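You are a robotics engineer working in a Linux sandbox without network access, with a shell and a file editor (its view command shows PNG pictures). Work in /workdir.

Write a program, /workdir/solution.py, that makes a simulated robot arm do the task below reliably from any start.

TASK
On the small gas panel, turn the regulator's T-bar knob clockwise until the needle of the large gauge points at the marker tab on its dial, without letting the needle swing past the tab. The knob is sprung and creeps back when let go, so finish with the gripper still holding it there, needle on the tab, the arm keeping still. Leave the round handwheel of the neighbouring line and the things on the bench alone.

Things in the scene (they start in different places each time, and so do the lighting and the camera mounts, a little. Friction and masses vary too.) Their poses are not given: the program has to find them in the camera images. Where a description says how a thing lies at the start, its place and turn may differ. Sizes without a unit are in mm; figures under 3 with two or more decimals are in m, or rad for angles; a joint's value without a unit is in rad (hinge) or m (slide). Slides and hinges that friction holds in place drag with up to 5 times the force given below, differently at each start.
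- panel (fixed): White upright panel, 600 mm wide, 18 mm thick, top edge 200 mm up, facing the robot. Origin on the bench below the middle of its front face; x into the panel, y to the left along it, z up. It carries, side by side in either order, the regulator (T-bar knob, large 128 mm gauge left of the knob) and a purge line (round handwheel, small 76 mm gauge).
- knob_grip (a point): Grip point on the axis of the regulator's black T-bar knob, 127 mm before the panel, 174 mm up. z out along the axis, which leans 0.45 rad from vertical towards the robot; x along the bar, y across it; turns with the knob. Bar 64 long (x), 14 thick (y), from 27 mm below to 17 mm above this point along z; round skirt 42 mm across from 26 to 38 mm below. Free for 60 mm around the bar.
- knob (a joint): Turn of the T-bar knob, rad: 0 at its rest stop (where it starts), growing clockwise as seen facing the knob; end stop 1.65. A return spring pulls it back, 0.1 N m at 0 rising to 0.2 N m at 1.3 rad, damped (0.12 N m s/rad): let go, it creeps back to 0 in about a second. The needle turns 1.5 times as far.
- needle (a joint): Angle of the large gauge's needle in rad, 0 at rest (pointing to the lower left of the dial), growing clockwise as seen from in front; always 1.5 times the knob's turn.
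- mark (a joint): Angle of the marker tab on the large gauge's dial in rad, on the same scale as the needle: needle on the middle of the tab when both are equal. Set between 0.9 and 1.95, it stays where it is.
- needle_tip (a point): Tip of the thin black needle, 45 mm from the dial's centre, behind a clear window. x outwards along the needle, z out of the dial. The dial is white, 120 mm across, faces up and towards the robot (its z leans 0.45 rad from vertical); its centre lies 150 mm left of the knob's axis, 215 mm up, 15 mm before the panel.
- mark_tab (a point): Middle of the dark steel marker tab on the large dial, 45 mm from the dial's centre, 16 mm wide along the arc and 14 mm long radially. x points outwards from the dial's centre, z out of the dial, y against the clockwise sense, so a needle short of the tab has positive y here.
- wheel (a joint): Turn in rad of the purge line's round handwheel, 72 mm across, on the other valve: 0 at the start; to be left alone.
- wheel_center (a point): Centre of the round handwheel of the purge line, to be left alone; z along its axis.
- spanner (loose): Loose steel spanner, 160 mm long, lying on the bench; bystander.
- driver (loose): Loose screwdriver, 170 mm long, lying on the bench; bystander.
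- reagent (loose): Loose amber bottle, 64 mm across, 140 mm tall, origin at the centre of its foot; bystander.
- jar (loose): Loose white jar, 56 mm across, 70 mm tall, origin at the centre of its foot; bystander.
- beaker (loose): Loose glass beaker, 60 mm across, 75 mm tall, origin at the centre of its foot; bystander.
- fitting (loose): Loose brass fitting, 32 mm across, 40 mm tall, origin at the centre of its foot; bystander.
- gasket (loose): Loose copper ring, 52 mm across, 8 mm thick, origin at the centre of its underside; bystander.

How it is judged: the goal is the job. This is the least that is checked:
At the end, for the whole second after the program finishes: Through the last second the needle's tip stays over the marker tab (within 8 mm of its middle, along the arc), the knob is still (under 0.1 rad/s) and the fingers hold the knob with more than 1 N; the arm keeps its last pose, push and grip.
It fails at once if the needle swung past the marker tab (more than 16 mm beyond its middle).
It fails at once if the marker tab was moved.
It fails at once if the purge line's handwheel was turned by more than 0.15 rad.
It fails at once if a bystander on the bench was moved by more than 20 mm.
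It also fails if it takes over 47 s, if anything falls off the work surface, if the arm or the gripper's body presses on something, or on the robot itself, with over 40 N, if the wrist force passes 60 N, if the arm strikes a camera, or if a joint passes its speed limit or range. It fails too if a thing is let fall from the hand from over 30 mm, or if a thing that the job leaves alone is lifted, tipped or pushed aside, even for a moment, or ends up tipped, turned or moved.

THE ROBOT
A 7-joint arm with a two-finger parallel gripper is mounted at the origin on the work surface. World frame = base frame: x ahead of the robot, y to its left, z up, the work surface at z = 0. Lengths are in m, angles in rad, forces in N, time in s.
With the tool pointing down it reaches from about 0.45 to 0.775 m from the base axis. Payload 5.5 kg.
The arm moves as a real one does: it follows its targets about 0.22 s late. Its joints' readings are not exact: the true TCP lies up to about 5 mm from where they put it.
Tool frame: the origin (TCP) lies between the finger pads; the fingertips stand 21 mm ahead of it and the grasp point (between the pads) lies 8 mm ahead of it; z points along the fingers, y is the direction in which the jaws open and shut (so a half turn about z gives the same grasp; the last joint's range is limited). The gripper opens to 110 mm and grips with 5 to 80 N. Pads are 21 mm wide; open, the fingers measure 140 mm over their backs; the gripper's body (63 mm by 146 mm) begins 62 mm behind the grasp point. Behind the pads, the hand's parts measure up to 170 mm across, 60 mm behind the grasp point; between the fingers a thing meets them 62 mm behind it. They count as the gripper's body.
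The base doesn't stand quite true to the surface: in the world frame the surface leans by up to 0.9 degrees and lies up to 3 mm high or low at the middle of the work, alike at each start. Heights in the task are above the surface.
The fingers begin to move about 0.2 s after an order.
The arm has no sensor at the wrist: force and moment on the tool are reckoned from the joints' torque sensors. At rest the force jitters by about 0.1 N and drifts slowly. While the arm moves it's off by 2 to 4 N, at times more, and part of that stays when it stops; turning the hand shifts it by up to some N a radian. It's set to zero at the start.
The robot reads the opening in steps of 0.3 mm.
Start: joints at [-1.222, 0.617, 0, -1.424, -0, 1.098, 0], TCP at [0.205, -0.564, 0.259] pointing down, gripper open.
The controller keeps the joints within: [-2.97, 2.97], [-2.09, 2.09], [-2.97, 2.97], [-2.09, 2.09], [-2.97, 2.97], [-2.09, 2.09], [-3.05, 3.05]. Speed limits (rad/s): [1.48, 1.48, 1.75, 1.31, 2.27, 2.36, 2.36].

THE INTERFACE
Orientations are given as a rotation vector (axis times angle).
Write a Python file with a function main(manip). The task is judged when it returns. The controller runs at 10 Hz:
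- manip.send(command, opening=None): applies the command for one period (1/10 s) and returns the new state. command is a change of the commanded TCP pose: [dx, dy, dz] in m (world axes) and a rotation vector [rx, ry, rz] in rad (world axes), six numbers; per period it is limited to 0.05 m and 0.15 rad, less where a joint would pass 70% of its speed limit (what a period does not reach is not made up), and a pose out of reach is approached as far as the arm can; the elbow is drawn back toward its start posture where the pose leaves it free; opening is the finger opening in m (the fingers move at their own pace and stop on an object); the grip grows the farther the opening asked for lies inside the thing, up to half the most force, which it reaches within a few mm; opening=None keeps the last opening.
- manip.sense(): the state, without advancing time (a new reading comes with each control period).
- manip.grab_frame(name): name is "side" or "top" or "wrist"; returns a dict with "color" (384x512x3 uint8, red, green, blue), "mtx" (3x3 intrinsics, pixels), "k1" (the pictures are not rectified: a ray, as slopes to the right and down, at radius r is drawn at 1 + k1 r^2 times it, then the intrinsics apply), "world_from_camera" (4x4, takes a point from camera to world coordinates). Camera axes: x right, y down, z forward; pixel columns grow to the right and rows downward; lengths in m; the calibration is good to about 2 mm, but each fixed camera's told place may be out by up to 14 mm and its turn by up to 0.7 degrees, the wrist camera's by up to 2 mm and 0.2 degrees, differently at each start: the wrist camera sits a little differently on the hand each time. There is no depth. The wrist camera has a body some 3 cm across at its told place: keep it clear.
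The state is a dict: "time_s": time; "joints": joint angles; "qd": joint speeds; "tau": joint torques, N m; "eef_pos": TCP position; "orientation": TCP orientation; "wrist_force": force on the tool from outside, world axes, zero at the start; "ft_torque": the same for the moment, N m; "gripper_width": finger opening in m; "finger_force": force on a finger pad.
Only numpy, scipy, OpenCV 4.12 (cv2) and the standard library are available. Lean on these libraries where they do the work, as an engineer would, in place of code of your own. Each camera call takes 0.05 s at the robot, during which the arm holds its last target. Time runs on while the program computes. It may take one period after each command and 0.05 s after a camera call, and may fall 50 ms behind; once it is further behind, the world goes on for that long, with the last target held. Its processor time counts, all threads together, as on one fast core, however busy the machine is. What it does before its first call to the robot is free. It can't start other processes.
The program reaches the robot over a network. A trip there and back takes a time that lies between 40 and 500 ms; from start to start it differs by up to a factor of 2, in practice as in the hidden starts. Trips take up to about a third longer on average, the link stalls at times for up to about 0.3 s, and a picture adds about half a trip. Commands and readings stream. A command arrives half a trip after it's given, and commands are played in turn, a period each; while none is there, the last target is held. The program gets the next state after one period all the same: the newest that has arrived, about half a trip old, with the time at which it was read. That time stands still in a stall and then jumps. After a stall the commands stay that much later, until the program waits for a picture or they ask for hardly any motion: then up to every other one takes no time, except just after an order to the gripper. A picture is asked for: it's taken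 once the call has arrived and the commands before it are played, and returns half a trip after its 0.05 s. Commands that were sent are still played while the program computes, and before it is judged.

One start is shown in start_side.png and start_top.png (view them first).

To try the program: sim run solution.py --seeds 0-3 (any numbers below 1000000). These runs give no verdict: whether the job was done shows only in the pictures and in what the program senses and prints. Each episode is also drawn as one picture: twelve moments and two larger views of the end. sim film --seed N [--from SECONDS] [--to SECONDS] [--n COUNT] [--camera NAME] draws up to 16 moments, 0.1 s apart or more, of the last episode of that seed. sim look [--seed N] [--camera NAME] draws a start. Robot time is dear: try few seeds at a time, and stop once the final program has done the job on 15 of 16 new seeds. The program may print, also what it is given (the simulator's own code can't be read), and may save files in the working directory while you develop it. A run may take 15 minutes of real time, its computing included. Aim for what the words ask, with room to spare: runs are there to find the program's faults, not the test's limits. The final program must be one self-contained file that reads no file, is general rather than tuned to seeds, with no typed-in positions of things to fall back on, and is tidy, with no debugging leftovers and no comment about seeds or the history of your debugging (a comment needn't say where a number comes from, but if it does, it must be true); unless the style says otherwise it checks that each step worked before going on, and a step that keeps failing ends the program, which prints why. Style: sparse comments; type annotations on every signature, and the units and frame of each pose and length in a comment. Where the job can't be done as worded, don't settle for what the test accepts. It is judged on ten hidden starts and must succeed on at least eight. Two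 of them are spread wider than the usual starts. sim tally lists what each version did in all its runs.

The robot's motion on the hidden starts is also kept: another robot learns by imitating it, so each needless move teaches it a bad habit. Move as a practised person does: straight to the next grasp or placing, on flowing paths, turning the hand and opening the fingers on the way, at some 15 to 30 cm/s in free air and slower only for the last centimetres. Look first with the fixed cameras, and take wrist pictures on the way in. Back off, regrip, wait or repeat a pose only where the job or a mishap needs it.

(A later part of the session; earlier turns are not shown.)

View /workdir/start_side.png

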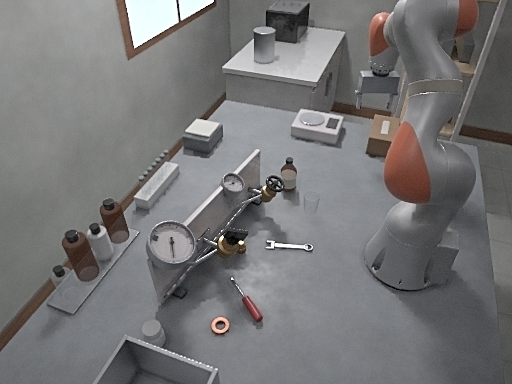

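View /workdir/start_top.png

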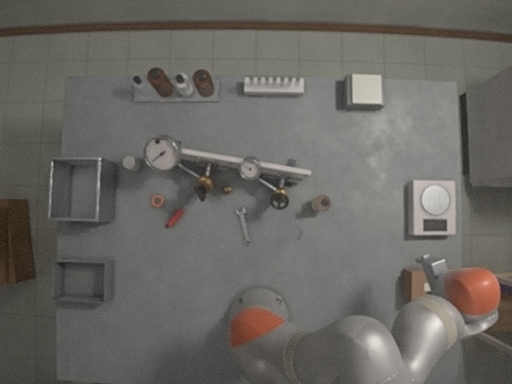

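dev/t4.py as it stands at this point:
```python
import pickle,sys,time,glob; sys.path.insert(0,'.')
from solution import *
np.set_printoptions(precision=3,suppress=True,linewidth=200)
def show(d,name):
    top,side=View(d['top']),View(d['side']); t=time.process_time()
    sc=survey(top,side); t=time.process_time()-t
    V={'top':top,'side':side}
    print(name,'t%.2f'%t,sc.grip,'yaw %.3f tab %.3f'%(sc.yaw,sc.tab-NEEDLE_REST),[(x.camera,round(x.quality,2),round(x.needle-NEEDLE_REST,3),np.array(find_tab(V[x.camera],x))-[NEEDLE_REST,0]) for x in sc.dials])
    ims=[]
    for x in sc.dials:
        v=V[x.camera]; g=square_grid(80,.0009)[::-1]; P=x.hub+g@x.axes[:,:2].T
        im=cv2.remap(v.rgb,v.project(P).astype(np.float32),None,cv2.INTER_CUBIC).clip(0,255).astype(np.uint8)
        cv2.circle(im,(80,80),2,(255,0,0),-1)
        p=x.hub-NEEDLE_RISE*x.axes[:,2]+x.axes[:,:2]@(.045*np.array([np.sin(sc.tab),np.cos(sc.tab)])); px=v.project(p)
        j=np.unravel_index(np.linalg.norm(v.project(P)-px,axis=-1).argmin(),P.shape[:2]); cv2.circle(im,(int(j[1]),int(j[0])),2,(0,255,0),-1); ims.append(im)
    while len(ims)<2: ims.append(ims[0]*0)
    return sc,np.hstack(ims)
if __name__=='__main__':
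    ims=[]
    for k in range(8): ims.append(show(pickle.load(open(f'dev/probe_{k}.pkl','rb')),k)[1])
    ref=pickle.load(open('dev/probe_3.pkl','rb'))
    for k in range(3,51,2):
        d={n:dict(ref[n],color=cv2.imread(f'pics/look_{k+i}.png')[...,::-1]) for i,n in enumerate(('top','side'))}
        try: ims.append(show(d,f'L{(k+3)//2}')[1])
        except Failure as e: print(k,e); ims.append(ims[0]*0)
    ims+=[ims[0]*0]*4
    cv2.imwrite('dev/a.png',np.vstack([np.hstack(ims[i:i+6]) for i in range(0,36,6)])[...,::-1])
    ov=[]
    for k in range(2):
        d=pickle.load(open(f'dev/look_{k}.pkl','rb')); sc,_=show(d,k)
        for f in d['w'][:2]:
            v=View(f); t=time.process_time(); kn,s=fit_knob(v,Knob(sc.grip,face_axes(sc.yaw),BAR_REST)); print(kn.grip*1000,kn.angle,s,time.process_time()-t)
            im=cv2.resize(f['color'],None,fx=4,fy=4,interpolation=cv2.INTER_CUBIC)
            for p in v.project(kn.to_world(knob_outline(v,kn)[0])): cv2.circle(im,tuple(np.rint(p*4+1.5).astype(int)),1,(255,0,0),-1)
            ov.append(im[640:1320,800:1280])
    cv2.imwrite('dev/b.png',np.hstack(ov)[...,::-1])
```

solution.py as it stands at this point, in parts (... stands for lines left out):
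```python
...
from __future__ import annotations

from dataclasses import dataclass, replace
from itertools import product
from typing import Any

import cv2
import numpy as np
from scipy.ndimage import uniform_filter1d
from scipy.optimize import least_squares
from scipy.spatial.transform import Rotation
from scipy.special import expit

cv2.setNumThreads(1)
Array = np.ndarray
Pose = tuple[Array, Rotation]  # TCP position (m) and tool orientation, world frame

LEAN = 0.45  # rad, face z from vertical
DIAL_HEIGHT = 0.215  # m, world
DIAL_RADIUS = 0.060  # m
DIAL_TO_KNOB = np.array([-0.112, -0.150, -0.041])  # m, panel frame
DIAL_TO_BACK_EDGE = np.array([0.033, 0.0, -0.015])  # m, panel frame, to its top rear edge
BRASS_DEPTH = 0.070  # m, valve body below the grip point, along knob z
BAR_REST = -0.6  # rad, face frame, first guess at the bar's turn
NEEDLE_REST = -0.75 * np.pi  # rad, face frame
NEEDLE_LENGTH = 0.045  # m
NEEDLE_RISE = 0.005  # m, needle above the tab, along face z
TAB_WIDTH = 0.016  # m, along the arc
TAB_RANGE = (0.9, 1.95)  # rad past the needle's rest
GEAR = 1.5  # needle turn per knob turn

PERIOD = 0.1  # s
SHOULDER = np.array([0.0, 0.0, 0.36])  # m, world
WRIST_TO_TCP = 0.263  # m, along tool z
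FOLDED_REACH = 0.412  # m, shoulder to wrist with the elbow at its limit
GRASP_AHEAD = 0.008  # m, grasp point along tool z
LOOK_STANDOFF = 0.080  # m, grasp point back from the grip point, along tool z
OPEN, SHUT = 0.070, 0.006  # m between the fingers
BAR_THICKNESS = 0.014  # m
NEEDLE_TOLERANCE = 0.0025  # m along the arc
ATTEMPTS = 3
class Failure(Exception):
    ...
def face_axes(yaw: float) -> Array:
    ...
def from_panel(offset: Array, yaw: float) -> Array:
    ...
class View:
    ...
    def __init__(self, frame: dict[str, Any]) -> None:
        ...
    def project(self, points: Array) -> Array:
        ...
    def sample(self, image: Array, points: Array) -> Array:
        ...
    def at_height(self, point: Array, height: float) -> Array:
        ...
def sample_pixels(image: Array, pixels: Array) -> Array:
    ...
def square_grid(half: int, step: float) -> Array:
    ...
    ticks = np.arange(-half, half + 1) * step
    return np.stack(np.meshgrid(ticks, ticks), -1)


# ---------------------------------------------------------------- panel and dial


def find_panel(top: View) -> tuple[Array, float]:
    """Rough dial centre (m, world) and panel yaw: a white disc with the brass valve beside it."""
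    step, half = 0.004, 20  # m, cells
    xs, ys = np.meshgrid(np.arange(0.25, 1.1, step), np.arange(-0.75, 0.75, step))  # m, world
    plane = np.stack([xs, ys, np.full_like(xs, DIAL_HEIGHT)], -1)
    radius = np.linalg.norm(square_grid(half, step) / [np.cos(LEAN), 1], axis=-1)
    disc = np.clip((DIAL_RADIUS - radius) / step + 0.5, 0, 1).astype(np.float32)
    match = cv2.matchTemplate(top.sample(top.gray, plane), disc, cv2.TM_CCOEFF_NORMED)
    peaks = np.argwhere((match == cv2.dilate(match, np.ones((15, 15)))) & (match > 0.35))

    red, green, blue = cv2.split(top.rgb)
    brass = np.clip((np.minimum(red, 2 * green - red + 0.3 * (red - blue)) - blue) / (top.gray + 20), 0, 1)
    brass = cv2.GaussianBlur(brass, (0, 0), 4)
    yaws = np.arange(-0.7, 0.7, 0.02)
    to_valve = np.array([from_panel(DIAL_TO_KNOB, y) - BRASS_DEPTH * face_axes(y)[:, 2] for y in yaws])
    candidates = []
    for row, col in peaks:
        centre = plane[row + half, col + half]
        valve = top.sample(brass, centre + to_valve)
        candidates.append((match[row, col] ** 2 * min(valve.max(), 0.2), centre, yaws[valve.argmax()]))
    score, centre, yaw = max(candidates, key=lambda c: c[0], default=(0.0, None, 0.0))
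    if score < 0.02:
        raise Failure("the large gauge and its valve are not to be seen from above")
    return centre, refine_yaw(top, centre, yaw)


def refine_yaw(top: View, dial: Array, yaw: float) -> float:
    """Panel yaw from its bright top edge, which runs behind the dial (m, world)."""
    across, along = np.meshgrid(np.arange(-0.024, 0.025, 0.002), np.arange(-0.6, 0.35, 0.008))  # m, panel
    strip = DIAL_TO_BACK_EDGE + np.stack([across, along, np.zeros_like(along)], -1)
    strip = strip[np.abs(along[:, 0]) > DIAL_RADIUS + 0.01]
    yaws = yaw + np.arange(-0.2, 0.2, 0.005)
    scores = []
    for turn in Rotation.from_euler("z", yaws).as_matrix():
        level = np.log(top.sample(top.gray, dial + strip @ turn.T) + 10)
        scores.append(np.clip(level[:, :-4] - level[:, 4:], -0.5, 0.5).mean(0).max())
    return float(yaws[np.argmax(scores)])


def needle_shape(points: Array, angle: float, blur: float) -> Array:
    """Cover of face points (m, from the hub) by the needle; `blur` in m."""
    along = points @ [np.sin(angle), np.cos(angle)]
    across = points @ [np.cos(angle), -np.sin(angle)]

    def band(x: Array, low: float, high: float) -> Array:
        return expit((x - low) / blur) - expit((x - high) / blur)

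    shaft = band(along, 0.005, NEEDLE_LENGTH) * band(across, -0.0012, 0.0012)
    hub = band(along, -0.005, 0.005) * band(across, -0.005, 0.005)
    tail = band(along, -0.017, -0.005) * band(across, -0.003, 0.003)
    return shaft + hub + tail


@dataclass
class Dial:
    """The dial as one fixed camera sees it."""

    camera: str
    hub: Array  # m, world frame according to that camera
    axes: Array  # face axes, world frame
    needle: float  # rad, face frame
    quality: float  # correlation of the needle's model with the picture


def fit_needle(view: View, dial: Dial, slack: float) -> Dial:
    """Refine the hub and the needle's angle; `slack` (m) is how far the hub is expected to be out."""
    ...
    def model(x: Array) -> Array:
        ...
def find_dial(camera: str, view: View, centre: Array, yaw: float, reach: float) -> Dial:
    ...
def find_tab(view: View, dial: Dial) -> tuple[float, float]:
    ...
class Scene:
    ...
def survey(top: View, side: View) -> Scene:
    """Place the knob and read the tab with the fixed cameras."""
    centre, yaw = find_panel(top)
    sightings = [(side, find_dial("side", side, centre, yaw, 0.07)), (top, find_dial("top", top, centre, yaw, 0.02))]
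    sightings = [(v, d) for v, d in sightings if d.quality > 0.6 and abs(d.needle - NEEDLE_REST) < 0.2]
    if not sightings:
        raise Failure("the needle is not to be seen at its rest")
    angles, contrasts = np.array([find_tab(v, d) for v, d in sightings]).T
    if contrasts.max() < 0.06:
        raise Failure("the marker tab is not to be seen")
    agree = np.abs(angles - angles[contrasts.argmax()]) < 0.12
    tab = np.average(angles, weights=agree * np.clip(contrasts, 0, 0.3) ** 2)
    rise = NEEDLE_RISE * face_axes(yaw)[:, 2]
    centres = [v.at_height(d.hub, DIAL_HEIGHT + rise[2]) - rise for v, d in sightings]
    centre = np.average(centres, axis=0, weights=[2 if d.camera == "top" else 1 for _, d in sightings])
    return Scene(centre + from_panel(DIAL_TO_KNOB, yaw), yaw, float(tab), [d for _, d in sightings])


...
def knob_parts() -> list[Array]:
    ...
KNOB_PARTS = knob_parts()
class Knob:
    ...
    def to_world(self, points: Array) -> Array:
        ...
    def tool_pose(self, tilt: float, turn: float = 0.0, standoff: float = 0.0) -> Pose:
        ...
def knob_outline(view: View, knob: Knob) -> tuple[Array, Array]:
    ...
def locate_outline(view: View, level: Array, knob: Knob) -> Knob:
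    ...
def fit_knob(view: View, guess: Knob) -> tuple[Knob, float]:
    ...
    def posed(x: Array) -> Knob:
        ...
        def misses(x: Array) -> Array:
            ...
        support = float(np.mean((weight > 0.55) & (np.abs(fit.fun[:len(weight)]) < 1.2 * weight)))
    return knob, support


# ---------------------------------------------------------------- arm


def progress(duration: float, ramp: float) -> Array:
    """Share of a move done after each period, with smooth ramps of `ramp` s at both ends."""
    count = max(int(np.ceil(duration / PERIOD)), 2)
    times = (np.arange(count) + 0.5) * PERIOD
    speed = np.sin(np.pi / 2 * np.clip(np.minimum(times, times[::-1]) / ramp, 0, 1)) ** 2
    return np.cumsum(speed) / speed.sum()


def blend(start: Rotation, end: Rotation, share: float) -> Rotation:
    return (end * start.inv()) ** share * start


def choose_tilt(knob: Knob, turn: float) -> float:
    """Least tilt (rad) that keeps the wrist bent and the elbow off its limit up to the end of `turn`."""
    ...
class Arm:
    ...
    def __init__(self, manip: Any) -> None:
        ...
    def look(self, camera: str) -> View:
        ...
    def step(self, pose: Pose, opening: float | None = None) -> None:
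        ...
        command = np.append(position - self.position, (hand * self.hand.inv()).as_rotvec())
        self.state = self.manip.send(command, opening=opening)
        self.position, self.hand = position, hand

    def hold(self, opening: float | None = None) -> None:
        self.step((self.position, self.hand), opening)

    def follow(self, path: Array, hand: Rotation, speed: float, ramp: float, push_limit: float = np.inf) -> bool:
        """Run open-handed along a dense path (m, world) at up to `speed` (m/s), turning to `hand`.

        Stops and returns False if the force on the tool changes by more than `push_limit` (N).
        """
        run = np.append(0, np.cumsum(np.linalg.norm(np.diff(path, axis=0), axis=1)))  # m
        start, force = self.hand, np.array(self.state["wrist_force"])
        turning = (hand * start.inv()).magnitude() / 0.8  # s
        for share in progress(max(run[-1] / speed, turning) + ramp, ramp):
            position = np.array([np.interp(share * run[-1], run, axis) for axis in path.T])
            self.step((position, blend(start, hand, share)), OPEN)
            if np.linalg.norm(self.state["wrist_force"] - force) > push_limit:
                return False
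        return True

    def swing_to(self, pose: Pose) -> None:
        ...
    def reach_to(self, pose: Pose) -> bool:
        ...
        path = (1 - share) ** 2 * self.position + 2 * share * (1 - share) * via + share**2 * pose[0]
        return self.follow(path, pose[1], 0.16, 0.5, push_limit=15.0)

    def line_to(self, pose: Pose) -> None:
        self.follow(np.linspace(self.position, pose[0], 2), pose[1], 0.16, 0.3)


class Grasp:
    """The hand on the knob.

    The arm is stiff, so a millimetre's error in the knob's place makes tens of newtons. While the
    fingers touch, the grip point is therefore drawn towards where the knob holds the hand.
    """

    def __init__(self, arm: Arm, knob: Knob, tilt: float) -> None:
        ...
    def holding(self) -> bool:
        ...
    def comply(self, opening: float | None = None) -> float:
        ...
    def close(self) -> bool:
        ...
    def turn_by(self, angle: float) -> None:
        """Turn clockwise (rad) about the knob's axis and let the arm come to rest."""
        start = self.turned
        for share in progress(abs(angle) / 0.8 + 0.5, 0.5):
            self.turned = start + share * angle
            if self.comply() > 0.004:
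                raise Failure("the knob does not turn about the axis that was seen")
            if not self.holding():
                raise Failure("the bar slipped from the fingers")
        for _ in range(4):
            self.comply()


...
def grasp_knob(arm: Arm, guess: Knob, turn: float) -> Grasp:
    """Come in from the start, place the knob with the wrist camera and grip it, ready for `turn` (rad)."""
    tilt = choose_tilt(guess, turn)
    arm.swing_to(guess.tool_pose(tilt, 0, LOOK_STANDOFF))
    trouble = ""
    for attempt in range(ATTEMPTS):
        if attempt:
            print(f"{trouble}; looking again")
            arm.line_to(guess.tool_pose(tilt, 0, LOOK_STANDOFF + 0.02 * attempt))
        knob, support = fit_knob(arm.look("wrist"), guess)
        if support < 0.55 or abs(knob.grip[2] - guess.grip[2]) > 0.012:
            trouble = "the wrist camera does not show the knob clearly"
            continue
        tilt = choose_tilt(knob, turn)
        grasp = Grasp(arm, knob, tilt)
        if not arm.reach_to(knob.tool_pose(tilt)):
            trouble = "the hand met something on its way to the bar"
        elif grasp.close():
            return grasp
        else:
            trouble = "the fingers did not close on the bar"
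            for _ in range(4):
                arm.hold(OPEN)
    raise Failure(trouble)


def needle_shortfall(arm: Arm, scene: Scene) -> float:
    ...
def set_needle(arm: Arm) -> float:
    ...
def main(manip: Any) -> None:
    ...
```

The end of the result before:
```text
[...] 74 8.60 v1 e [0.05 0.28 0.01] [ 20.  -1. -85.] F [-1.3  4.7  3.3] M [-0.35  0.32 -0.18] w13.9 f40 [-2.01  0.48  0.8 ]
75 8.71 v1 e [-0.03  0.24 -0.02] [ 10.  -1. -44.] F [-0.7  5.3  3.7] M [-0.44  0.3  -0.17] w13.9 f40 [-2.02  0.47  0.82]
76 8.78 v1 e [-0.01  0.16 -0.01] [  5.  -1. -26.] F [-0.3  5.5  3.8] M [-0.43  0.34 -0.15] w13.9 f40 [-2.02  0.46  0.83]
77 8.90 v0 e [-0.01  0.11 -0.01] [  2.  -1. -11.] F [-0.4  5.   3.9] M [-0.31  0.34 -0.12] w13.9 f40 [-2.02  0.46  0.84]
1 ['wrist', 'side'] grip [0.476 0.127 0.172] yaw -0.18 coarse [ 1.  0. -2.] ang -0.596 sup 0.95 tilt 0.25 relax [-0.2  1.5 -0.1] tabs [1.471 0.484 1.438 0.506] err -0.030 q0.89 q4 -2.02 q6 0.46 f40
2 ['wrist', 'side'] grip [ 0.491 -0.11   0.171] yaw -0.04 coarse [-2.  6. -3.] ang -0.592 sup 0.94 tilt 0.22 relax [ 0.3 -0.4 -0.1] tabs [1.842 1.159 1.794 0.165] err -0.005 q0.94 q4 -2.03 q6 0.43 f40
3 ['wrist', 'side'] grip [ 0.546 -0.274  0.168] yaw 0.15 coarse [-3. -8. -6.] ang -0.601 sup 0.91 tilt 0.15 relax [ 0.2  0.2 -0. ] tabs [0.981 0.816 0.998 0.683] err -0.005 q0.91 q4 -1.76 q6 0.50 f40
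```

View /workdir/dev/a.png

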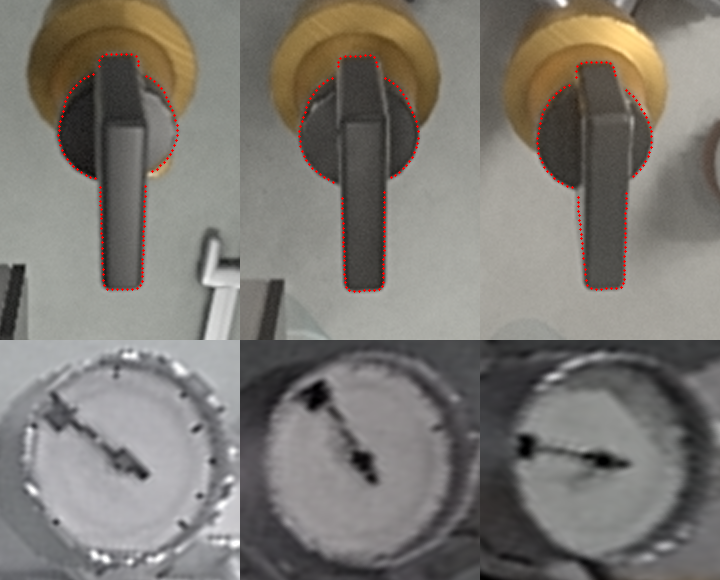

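```bash
cd /workdir; python3 - <<'E'
s=open('solution.py').read()
a=s.index("    def follow(");b=s.index("class Grasp:")
s=s[:a]+'''    def follow(self, path: Array, hand: Rotation, speed: float, ramps: tuple[float, float],
               push_limit: float = np.inf) -> bool:
        """Run open-handed along a dense path (m, world) at up to `speed` (m/s), turning to `hand`.

        Stops and returns False if the force on the tool changes by more than `push_limit` (N).
        """
        run = np.append(0, np.cumsum(np.linalg.norm(np.diff(path, axis=0), axis=1)))  # m
        start, force = self.hand, np.array(self.state["wrist_force"])
        cruise = max(run[-1] / speed, (hand * start.inv()).magnitude() / TURN_RATE)  # s
        for share in progress(cruise, ramps):
            position = np.array([np.interp(share * run[-1], run, axis) for axis in path.T])
            self.step((position, blend(start, hand, share)), OPEN)
            if np.linalg.norm(self.state["wrist_force"] - force) > push_limit:
                return False
        return True

    def swing_to(self, pose: Pose) -> None:
        """Arc round the base, over the panel's fittings, and curve into a pose along its tool z."""
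        above = pose[0] - pose[1].apply([0, 0, 0.09])  # m, world
        start, above, end = (np.array([np.hypot(x, y), np.arctan2(y, x), z])  # m, rad, m about world z
                             for x, y, z in (self.position, above, pose[0]))
        radius, bearing, height = bezier([start, (start + above) / 2, above, end]).T
        path = np.column_stack([radius * np.cos(bearing), radius * np.sin(bearing), height])
        self.follow(path, pose[1], 0.29, (0.5, 0.5))

    def reach_to(self, pose: Pose) -> bool:
        """Curve into a nearby pose along its tool z; False if the hand meets something."""
        via = pose[0] - pose[1].apply([0, 0, 0.6 * np.linalg.norm(pose[0] - self.position)])  # m, world
        return self.follow(bezier([self.position, via, pose[0]]), pose[1], 0.16, (0.2, 0.5), push_limit=15.0)

    def line_to(self, pose: Pose) -> None:
        self.follow(bezier([self.position, pose[0]]), pose[1], 0.16, (0.3, 0.3))

    def lag(self) -> float:
        """Angle (rad) by which the hand trails its command."""
        return float((Rotation.from_rotvec(self.state["orientation"]) * self.hand.inv()).magnitude())


'''+s[b:]
a=s.index("def progress(");b=s.index("def blend(")
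s=s[:a]+'''def progress(cruise: float, ramps: tuple[float, float]) -> Array:
    """Share done after each period, of a move that takes `cruise` s at full speed, with smooth `ramps` (s)."""
    count = int(np.ceil((cruise + sum(ramps) / 2) / PERIOD))
    times = (np.arange(count) + 0.5) * PERIOD
    speed = np.sin(np.pi / 2 * np.clip(np.minimum(times / ramps[0], times[::-1] / ramps[1]), 0, 1)) ** 2
    return np.cumsum(speed) / speed.sum()


def bezier(controls: list[Array]) -> Array:
    """Dense points of a Bezier curve, in the frame and units of its control points."""
    return BPoly(np.array(controls)[:, None], [0, 1])(np.linspace(0, 1, 120))


'''+s[b:]
s=s.replace("from scipy.ndimage","from scipy.interpolate import BPoly\nfrom scipy.ndimage")
s=s.replace("progress(abs(angle) / 0.8 + 0.5, 0.5)","progress(abs(angle) / TURN_RATE, (0.4, 0.6))")
s=s.replace('''        for _ in range(4):
            self.comply()
''','''        for period in range(20):
            self.comply()
            if period >= 2 and self.arm.lag() < 0.008:
                break
''')
s=s.replace("PERIOD = 0.1  # s\n","PERIOD = 0.1  # s\nTURN_RATE = 0.8  # rad/s, of the hand\n")
s=s.replace("guess.grip[2]) > 0.012","guess.grip[2]) > 0.015")
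open('solution.py','w').write(s)
E
cat > dev/t7.py <<'E'
import sys; sys.path.insert(0,'.')
from solution import *
class M:
    def __init__(s): s.p=np.array([.205,-.564,.2585]);s.h=Rotation.from_rotvec([1.8015,2.5721,0]);s.L=[]
    def sense(s): return dict(eef_pos=s.p.copy(),orientation=s.h.as_rotvec(),wrist_force=np.zeros(3))
    def send(s,c,opening=None):
        s.p=s.p+c[:3];s.h=Rotation.from_rotvec(c[3:])*s.h; s.L.append((s.p,np.linalg.norm(s.p-s.h.apply([0,0,.263])-SHOULDER),np.linalg.norm(c[3:]))); return s.sense()
for x,y,yaw in product((.43,.48,.65),(-.32,-.05,.05,.28),(-.28,.28)):
    kn=Knob(np.array([x,y,.172]),face_axes(yaw),-.6); m=M(); a=Arm(m)
    try: t=choose_tilt(kn,1.3)
    except Failure as e: print(x,y,yaw,e); continue
    a.swing_to(kn.tool_pose(t,0,.08)); n=len(m.L); a.reach_to(kn.tool_pose(t))
    for u in np.linspace(0,1.3,20): a.step(kn.tool_pose(t,u))
    P=np.array([l[0] for l in m.L]); D=np.array([l[1] for l in m.L])
    far=np.linalg.norm(P[:,:2]-[x,y],axis=1)>.12
    print(x,y,yaw,'tilt %.2f n %d reach %.3f..%.3f zmax %.3f zmin(far,y>-.4) %.3f'%(t,n,D.min(),D.max(),P[:,2].max(),P[far&(P[:,1]>-.45),2].min()))
E
python3 dev/t7.py
n0=$(ls pics | grep -c look_); echo $n0; for s in $(seq 100 159); do sim look --seed $s --camera top >/dev/null; sim look --seed $s --camera side >/dev/null; done
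cat > dev/t8.py <<'E'
import pickle,sys; sys.path.insert(0,'.'); sys.path.insert(0,'dev')
from t4 import *
import io,contextlib
ref=pickle.load(open('dev/probe_3.pkl','rb')); ims=[]; rng=np.random.default_rng(0); G=[]
for k in range(51,171,2):
    d={n:dict(ref[n],color=cv2.imread(f'pics/look_{k+i}.png')[...,::-1]) for i,n in enumerate(('top','side'))}; seed=100+(k-51)//2
    try:
        buf=io.StringIO()
        with contextlib.redirect_stdout(buf): sc,im=show(d,seed)
        ims.append(cv2.resize(im,None,fx=.75,fy=.75)); G.append([seed,*sc.grip[:2],sc.yaw])
        V={n:View(d[n]) for n in d}; T=np.array([find_tab(V[x.camera],x) for x in sc.dials])
        if len(T)<2 or np.ptp(T[:,0])>.07 or T[:,1].max()<.35 or min(x.quality for x in sc.dials)<.85: print(buf.getvalue(),end='')
        for gain in (.45,1.4):
            e={n:dict(d[n],color=np.clip(d[n]['color']*gain+rng.normal(0,3,(384,512,3)),0,255).astype(np.uint8)) for n in d}
            s2=survey(View(e['top']),View(e['side']))
            if abs(s2.tab-sc.tab)>.04 or np.linalg.norm(s2.grip-sc.grip)>.01 or abs(s2.yaw-sc.yaw)>.02: print('  diff',seed,gain,s2.tab-sc.tab,s2.grip-sc.grip,s2.yaw-sc.yaw,len(s2.dials))
    except Failure as e: print(seed,e)
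G=np.array(G);print(G.min(0),G.max(0)); print(G[np.argsort(np.hypot(G[:,1],G[:,2]))[:5]])
ims+=[ims[0]*0]*(64-len(ims))
cv2.imwrite('dev/a.png',np.vstack([np.hstack(ims[i:i+8]) for i in range(0,64,8)])[...,::-1])
E
python3 dev/t8.py
```

View /workdir/dev/a.png

```text
0.43 -0.32 -0.28 tilt 0.15 n 25 reach 0.445..0.621 zmax 0.305 zmin(far,y>-.4) 0.295
0.43 -0.32 0.28 tilt 0.15 n 32 reach 0.471..0.621 zmax 0.305 zmin(far,y>-.4) 0.298
0.43 -0.05 -0.28 tilt 0.57 n 28 reach 0.435..0.621 zmax 0.306 zmin(far,y>-.4) 0.279
0.43 -0.05 0.28 tilt 0.62 n 31 reach 0.434..0.621 zmax 0.304 zmin(far,y>-.4) 0.279
0.43 0.05 -0.28 tilt 0.70 n 33 reach 0.437..0.621 zmax 0.302 zmin(far,y>-.4) 0.277
0.43 0.05 0.28 tilt 0.52 n 32 reach 0.432..0.621 zmax 0.307 zmin(far,y>-.4) 0.276
0.43 0.28 -0.28 tilt 0.15 n 41 reach 0.443..0.621 zmax 0.305 zmin(far,y>-.4) 0.274
0.43 0.28 0.28 tilt 0.20 n 41 reach 0.434..0.621 zmax 0.306 zmin(far,y>-.4) 0.274
0.48 -0.32 -0.28 tilt 0.15 n 25 reach 0.483..0.621 zmax 0.305 zmin(far,y>-.4) 0.295
0.48 -0.32 0.28 tilt 0.15 n 32 reach 0.507..0.621 zmax 0.305 zmin(far,y>-.4) 0.298
0.48 -0.05 -0.28 tilt 0.35 n 28 reach 0.435..0.621 zmax 0.308 zmin(far,y>-.4) 0.280
0.48 -0.05 0.28 tilt 0.35 n 31 reach 0.432..0.621 zmax 0.308 zmin(far,y>-.4) 0.281
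0.48 0.05 -0.28 tilt 0.40 n 32 reach 0.433..0.621 zmax 0.308 zmin(far,y>-.4) 0.280
0.48 0.05 0.28 tilt 0.32 n 31 reach 0.436..0.621 zmax 0.308 zmin(far,y>-.4) 0.278
0.48 0.28 -0.28 tilt 0.15 n 42 reach 0.482..0.621 zmax 0.305 zmin(far,y>-.4) 0.274
0.48 0.28 0.28 tilt 0.15 n 40 reach 0.468..0.621 zmax 0.305 zmin(far,y>-.4) 0.275
0.65 -0.32 -0.28 tilt 0.15 n 25 reach 0.621..0.651 zmax 0.305 zmin(far,y>-.4) 0.302
0.65 -0.32 0.28 tilt 0.15 n 32 reach 0.621..0.684 zmax 0.305 zmin(far,y>-.4) 0.302
0.65 -0.05 -0.28 tilt 0.15 n 31 reach 0.564..0.621 zmax 0.305 zmin(far,y>-.4) 0.285
0.65 -0.05 0.28 tilt 0.15 n 32 reach 0.556..0.621 zmax 0.305 zmin(far,y>-.4) 0.287
0.65 0.05 -0.28 tilt 0.15 n 34 reach 0.564..0.621 zmax 0.305 zmin(far,y>-.4) 0.282
0.65 0.05 0.28 tilt 0.15 n 33 reach 0.555..0.621 zmax 0.305 zmin(far,y>-.4) 0.283
0.65 0.28 -0.28 tilt 0.15 n 43 reach 0.621..0.664 zmax 0.305 zmin(far,y>-.4) 0.279
0.65 0.28 0.28 tilt 0.15 n 42 reach 0.610..0.633 zmax 0.305 zmin(far,y>-.4) 0.278
50
111 t0.16 [ 0.445 -0.202  0.174] yaw 0.105 tab 1.702 [('side', 0.91, 0.023, array([1.74 , 0.345])), ('top', 0.96, -0.008, array([1.664, 0.621]))]
112 the large gauge and its valve are not to be seen from above
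115 t0.20 [ 0.643 -0.231  0.174] yaw 0.165 tab 1.081 [('top', 0.94, -0.008, array([1.081, 0.518]))]
122 t0.11 [ 0.561 -0.281  0.174] yaw -0.070 tab 1.609 [('side', 0.96, 0.064, array([1.648, 0.943])), ('top', 0.92, 0.026, array([1.57 , 0.442]))]
136 t0.21 [ 0.469 -0.269  0.174] yaw -0.025 tab 1.055 [('top', 0.96, 0.005, array([1.055, 0.236]))]
138 the large gauge and its valve are not to be seen from above
142 t0.14 [0.403 0.115 0.174] yaw 0.220 tab 1.776 [('side', 0.95, 0.086, array([1.813, 0.945])), ('top', 0.95, 0.004, array([1.74 , 0.415]))]
143 t0.11 [0.529 0.092 0.174] yaw 0.095 tab 1.763 [('side', 0.92, 0.095, array([1.8  , 0.339])), ('top', 0.95, 0.011, array([1.727, 0.511]))]
148 t0.16 [0.428 0.224 0.174] yaw 0.120 tab 1.992 [('side', 0.93, 0.091, array([2.03 , 0.594])), ('top', 0.95, 0.001, array([1.954, 0.568]))]
  diff 157 0.45 -0.020593014299997714 [-0.004  0.003 -0.   ] -0.025000000000000022 2
  diff 157 1.4 -0.022912745443681937 [-0.004  0.003  0.   ] -0.025000000000000022 2
[100.      0.399  -0.342  -0.18 ] [159.      0.643   0.25    0.225]
[[142.      0.403   0.115   0.22 ]
 [150.      0.427  -0.094  -0.06 ]
 [135.      0.425   0.119   0.225]
 [132.      0.399   0.198   0.205]
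 [145.      0.447  -0.003  -0.085]]
```

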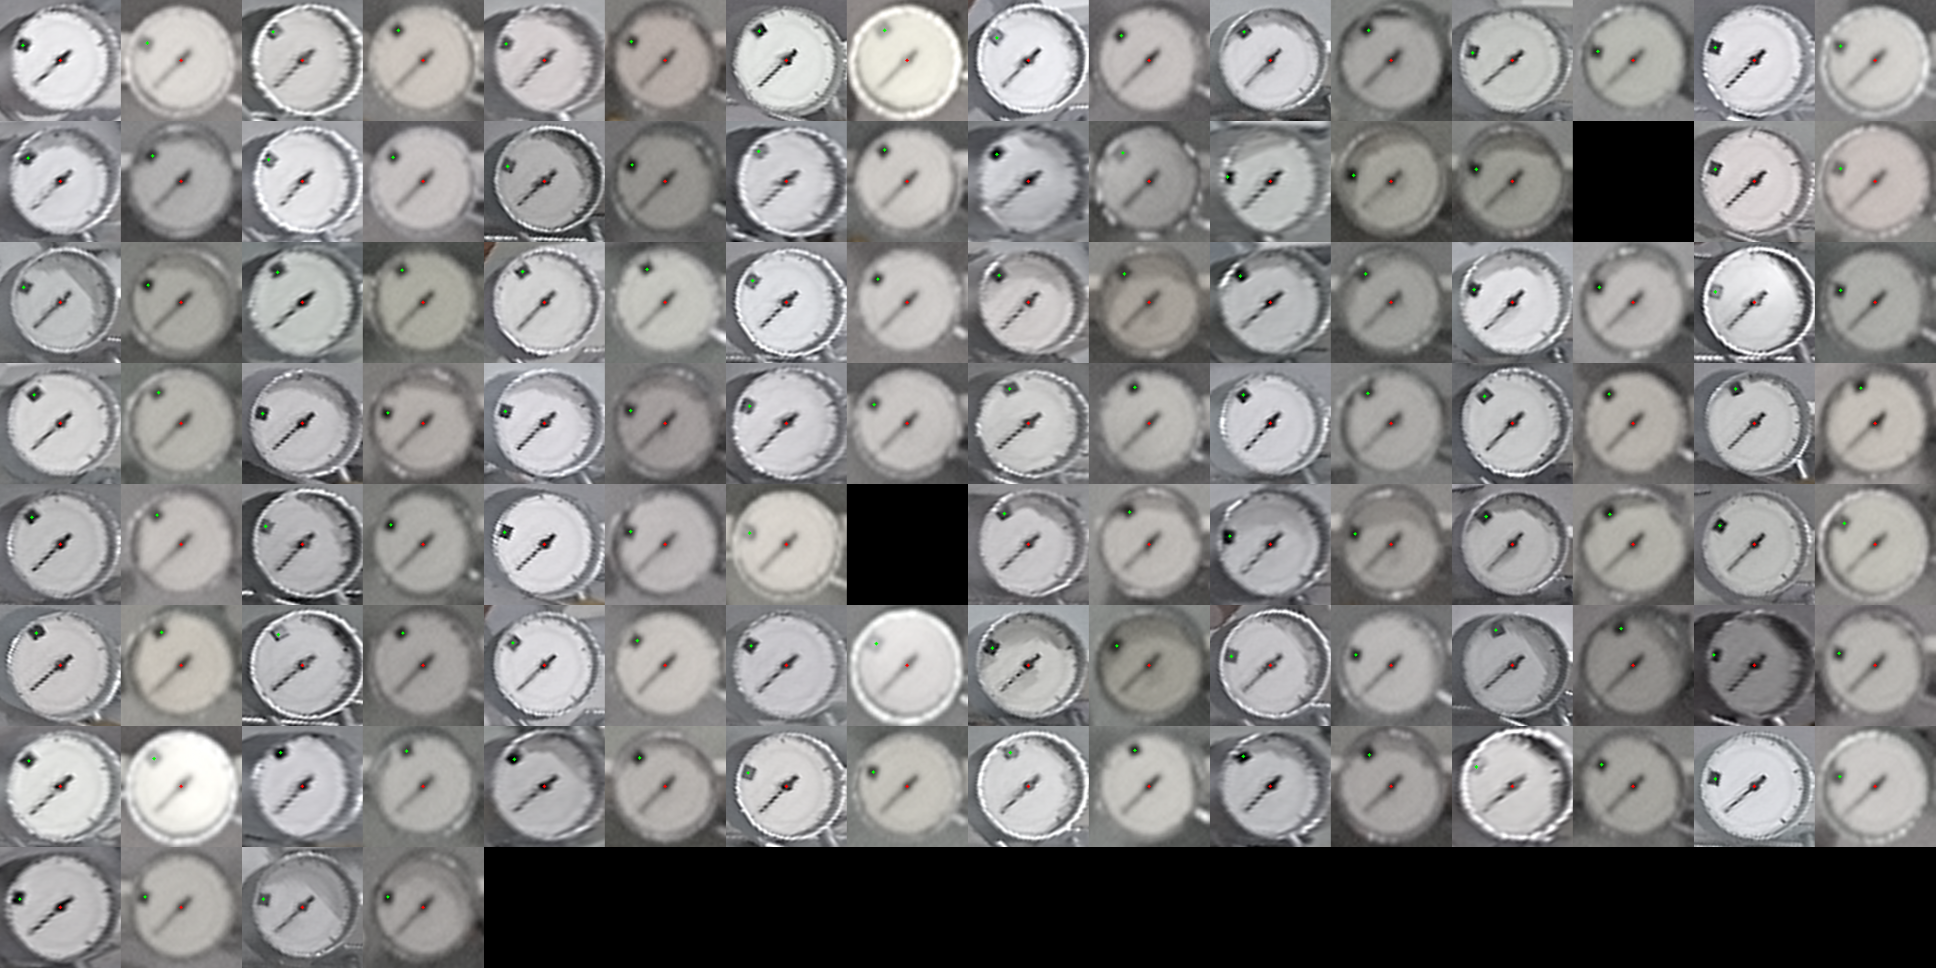

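```bash
cd /workdir; python3 -c "
import cv2,numpy as np
L=lambda s,i:cv2.imread(f'pics/look_{51+2*(s-100)+i}.png')
cv2.imwrite('dev/a.png',np.vstack([np.hstack([L(s,i) for s in (112,138,115,136)]) for i in (0,1)]))"
```

View /workdir/dev/a.png

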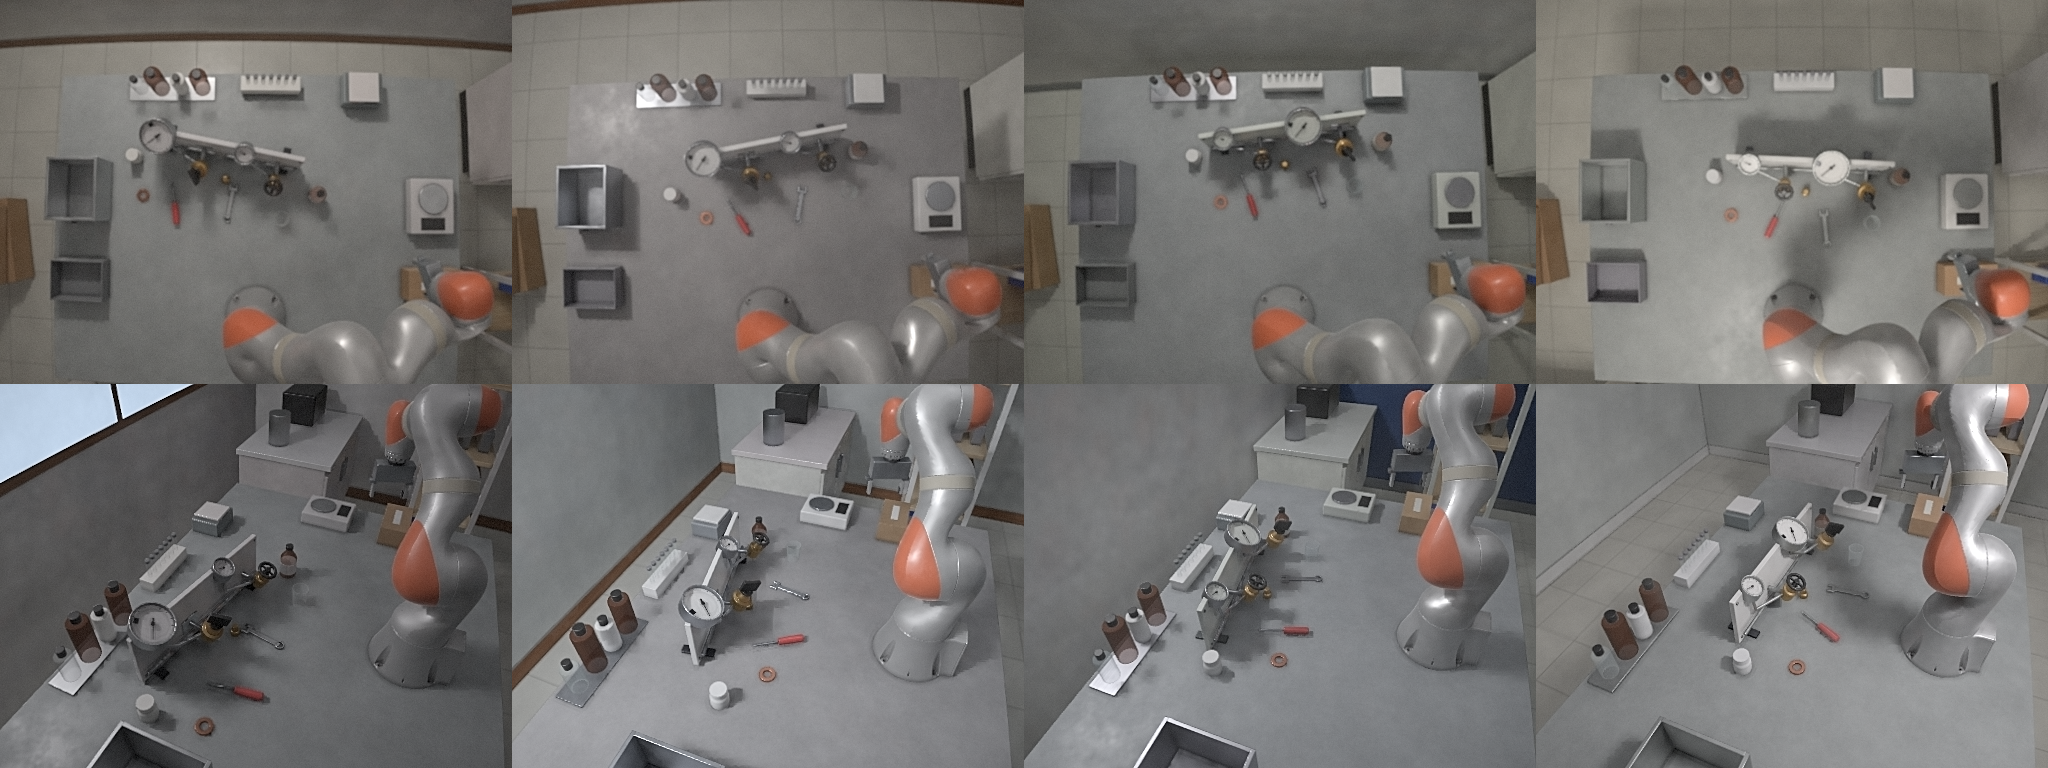

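```bash
cd /workdir; python3 - <<'E'
s=open('solution.py').read()
a=s.index("def find_panel(");b=s.index("def refine_yaw(")
s=s[:a]+'''def panel_candidates(top: View) -> list[tuple[float, Array, float]]:
    """Score, dial centre (m, world) and yaw of all that looks like the resting needle with brass beside it."""
    step, half = 0.003, 11  # m, cells
    xs, ys = np.meshgrid(np.arange(0.3, 1.05, step), np.arange(-0.7, 0.7, step))  # m, world
    plane = np.stack([xs, ys, np.full_like(xs, DIAL_HEIGHT)], -1)
    overhead = top.sample(top.gray, plane)
    matches = []
    for yaw in np.linspace(-0.45, 0.45, 7):
        patch = square_grid(half, step) @ np.linalg.inv(face_axes(yaw)[:2, :2]).T  # m, face frame
        template = (1 - needle_shape(patch, NEEDLE_REST, 0.0016)).astype(np.float32)
        matches.append(cv2.matchTemplate(overhead, template, cv2.TM_CCOEFF_NORMED))
    match = np.max(matches, axis=0)
    peaks = np.argwhere((match == cv2.dilate(match, np.ones((21, 21)))) & (match > 0.5))

    brass = (top.rgb[..., 1] - top.rgb[..., 2]) / (top.gray + 20)
    brass = cv2.GaussianBlur(brass - np.median(brass[::4, ::4]), (0, 0), 4)
    yaws = np.arange(-0.6, 0.6, 0.02)
    to_valve = np.array([from_panel(DIAL_TO_KNOB, y) - BRASS_DEPTH * face_axes(y)[:, 2] for y in yaws])  # m, world
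    candidates = []
    for row, col in peaks:
        centre = plane[row + half, col + half]
        valve = top.sample(brass, centre + to_valve)
        candidates.append((match[row, col] * np.clip(0.5 + valve.max() / 0.16, 0.5, 1), centre, yaws[valve.argmax()]))
    return sorted(candidates, key=lambda candidate: -candidate[0])


def find_panel(top: View) -> tuple[Array, float]:
    """Dial centre (m, world) and panel yaw."""
    for _, centre, yaw in panel_candidates(top)[:5]:
        yaw = refine_yaw(top, centre, yaw)
        if find_dial("top", top, centre, yaw, 0.02).at_rest():
            return centre, yaw
    raise Failure("the large gauge is not to be seen from above")


'''+s[b:]
s=s.replace('''model with the picture
''','''model with the picture

    def at_rest(self) -> bool:
        return self.quality > 0.7 and abs(self.needle - NEEDLE_REST) < 0.2
''')
s=s.replace("if d.quality > 0.6 and abs(d.needle - NEEDLE_REST) < 0.2]","if d.at_rest()]")
s=s.replace('''    if not sightings:
        raise Failure("the needle is not to be seen at its rest")
''','')
open('solution.py','w').write(s)
E
cat > dev/t9.py <<'E'
import pickle,sys; sys.path.insert(0,'.')
from solution import *
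import time
ref=pickle.load(open('dev/probe_3.pkl','rb'))['top']; R=[]
for k in range(3,171,2):
    v=View(dict(ref,color=cv2.imread(f'pics/look_{k}.png')[...,::-1])); t=time.process_time(); c=panel_candidates(v); t=time.process_time()-t
    y=refine_yaw(v,c[0][1],c[0][2]); d=find_dial('top',v,c[0][1],y,.02); d2=find_dial('top',v,c[1][1],c[1][2],.02)
    R.append([k,c[0][0],c[1][0],c[0][0]-c[1][0],y-c[0][2],d.quality,d.needle-NEEDLE_REST,d2.quality,t])
R=np.array(R);np.set_printoptions(precision=2,suppress=True);print(R.min(0));print(R.max(0));print(R[np.argsort(R[:,3])[:5]])
E
export OMP_NUM_THREADS=1; python3 dev/t9.py; python3 dev/t8.py
```

```text
[ 3.    0.7   0.27  0.2  -0.14  0.89 -0.03  0.29  0.02]
[169.     0.97   0.6    0.66  -0.05   0.97   0.06   0.75   0.04]
[[129.     0.8    0.6    0.2   -0.1    0.9    0.01   0.65   0.03]
 [161.     0.84   0.6    0.24  -0.11   0.94  -0.     0.57   0.03]
 [ 73.     0.7    0.44   0.26  -0.09   0.96  -0.01   0.54   0.03]
 [ 93.     0.71   0.45   0.26  -0.13   0.89   0.02   0.55   0.03]
 [ 53.     0.78   0.48   0.3   -0.11   0.96   0.01   0.64   0.03]]
111 t0.09 [ 0.445 -0.202  0.174] yaw 0.105 tab 1.702 [('side', 0.91, 0.024, array([1.741, 0.346])), ('top', 0.96, -0.008, array([1.664, 0.623]))]
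115 t0.09 [ 0.644 -0.231  0.174] yaw 0.170 tab 1.085 [('top', 0.94, -0.001, array([1.085, 0.51 ]))]
122 t0.09 [ 0.56  -0.28   0.174] yaw -0.075 tab 1.604 [('side', 0.96, 0.058, array([1.644, 0.941])), ('top', 0.92, 0.019, array([1.565, 0.442]))]
129 t0.11 [ 0.538 -0.004  0.174] yaw 0.200 tab 1.948 [('side', 0.94, 0.11, array([1.983, 0.632])), ('top', 0.95, -0.008, array([1.913, 0.565]))]
136 t0.09 [ 0.469 -0.269  0.174] yaw -0.025 tab 1.055 [('top', 0.96, 0.005, array([1.055, 0.236]))]
142 t0.11 [0.402 0.116 0.174] yaw 0.215 tab 1.772 [('side', 0.95, 0.082, array([1.81 , 0.954])), ('top', 0.95, -0.001, array([1.735, 0.416]))]
143 t0.11 [0.53  0.091 0.174] yaw 0.100 tab 1.768 [('side', 0.92, 0.1, array([1.804, 0.339])), ('top', 0.95, 0.015, array([1.733, 0.511]))]
148 t0.09 [0.429 0.224 0.174] yaw 0.125 tab 1.997 [('side', 0.93, 0.096, array([2.034, 0.594])), ('top', 0.95, 0.006, array([1.959, 0.565]))]
  diff 157 0.45 -0.020985080212800433 [-0.003  0.003  0.   ] -0.025000000000000022 2
  diff 157 1.4 -0.03763420835386211 [-0.006  0.005  0.   ] -0.040000000000000036 2
[100.      0.398  -0.342  -0.18 ] [159.      0.644   0.25    0.23 ]
[[142.      0.402   0.116   0.215]
 [150.      0.427  -0.094  -0.06 ]
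 [135.      0.426   0.118   0.23 ]
 [132.      0.398   0.199   0.2  ]
 [145.      0.447  -0.003  -0.085]]
```

```bash
cd /workdir; sed -i 's/^BRASS_DEPTH = 0.070  # m, valve body/BRASS_DEPTH = 0.100  # m, visible valve body/' solution.py; OMP_NUM_THREADS=1 python3 dev/t9.py | head -2
cat solution.py dev/wrap.txt > dev/try.py; for s in 142 145 112; do sim run dev/try.py --seeds $s; done
cat > dev/inject.txt <<'E'

_fk=fit_knob; _n=[0]
def fit_knob(v,g):
    k,s=_fk(v,g); _n[0]+=1
    if _n[0]==1: return replace(k,grip=k.grip+[0,0,0]),0.0
    return replace(k,grip=k.grip+k.tool_pose(0)[1].apply([.0025,.0025,0])),s
_cl=Grasp.close
def close(self):
    ok=_cl(self); return ok and _n[0]>2
Grasp.close=close
_tb=Grasp.turn_by
def turn_by(self,a):
    print('turn',a); _tb(self,a*.8 if self.turned==0 else a)
Grasp.turn_by=turn_by
E
cat solution.py dev/inject.txt dev/wrap.txt > dev/inj.py; sim run dev/inj.py --seeds 148; python3 dev/an.py 4 5 6 7
```

View /workdir/dev/a.png

```text
[ 3.    0.7   0.27  0.22 -0.08  0.89 -0.03  0.27  0.03]
[169.     0.97   0.6    0.66   0.03   0.97   0.06   0.75   0.04]
seed 142: ran (10.12 s)
  peaks (forces smoothed over 0.04 s; joint_speed as a share of its limit): {'wrist_N': 18.17, 'joint_speed': 0.35}
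  printed:
    Holding the knob, needle 0.3 mm from the middle of the tab.
    log 4
seed 142 drawn, picture: /workdir/pics/film_15_142.png
1 run
seed 145: ran (9.8 s, 0.05 s of it while the program computed)
  peaks (forces smoothed over 0.04 s; joint_speed as a share of its limit): {'wrist_N': 13.03, 'joint_speed': 0.34}
  printed:
    Holding the knob, needle 0.5 mm from the middle of the tab.
    log 5
seed 145 drawn, picture: /workdir/pics/film_16_145.png
1 run
seed 112: ran (10.92 s)
  peaks (forces smoothed over 0.04 s; joint_speed as a share of its limit): {'wrist_N': 8.38, 'joint_speed': 0.36}
  printed:
    Holding the knob, needle 0.5 mm from the middle of the tab.
    log 6
seed 112 drawn, picture: /workdir/pics/film_17_112.png
1 run
seed 148: ran (17.12 s, 0.07 s of it while the program computed)
  peaks (forces smoothed over 0.04 s; joint_speed as a share of its limit): {'wrist_N': 27.45, 'joint_speed': 0.38}
  printed:
    the wrist camera does not show the knob clearly; looking again
    the fingers did not close on the bar; looking again
    turn 1.3031911545345574
    turn 0.27649299043855197
    Holding the knob, needle 0.3 mm from the middle of the tab.
    log 7
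seed 148 drawn, picture: /workdir/pics/film_18_148.png
1 run
4 ['wrist', 'side'] grip [0.404 0.113 0.173] yaw 0.19 coarse [  0. -15.  -1.] ang -0.597 sup 0.87 tilt 0.55 relax [-0.9  1.6 -0.2] tabs [1.783 1.    1.743 0.478] err -0.006 q0.94 q4 -2.03 q6 0.77 f40
5 ['wrist', 'side'] grip [0.459 0.006 0.171] yaw -0.12 coarse [-3. -3. -3.] ang -0.604 sup 0.94 tilt 0.35 relax [-0.6  1.4 -0.1] tabs [1.365 0.935 1.342 0.124] err -0.010 q0.97 q4 -2.03 q6 0.58 f40
6 ['wrist', 'side'] grip [0.546 0.225 0.17 ] yaw -0.19 coarse [-4. -7. -4.] ang -0.627 sup 0.83 tilt 0.15 relax [-0.3  1.5  0. ] tabs [1.79  0.772 1.774 0.559] err -0.011 q0.88 q4 -1.79 q6 0.47 f40
7 ['wrist', 'wrist', 'wrist', 'side', 'side'] grip [0.457 0.227 0.173] yaw 0.07 coarse [-4. 11. -1.] ang -0.606 sup 0.96 tilt 0.22 relax [ 1.7  1.1 -0.2] tabs [1.97  0.591 1.94  0.611] err 0.007 q0.90 q4 -2.03 q6 0.39 f40
```

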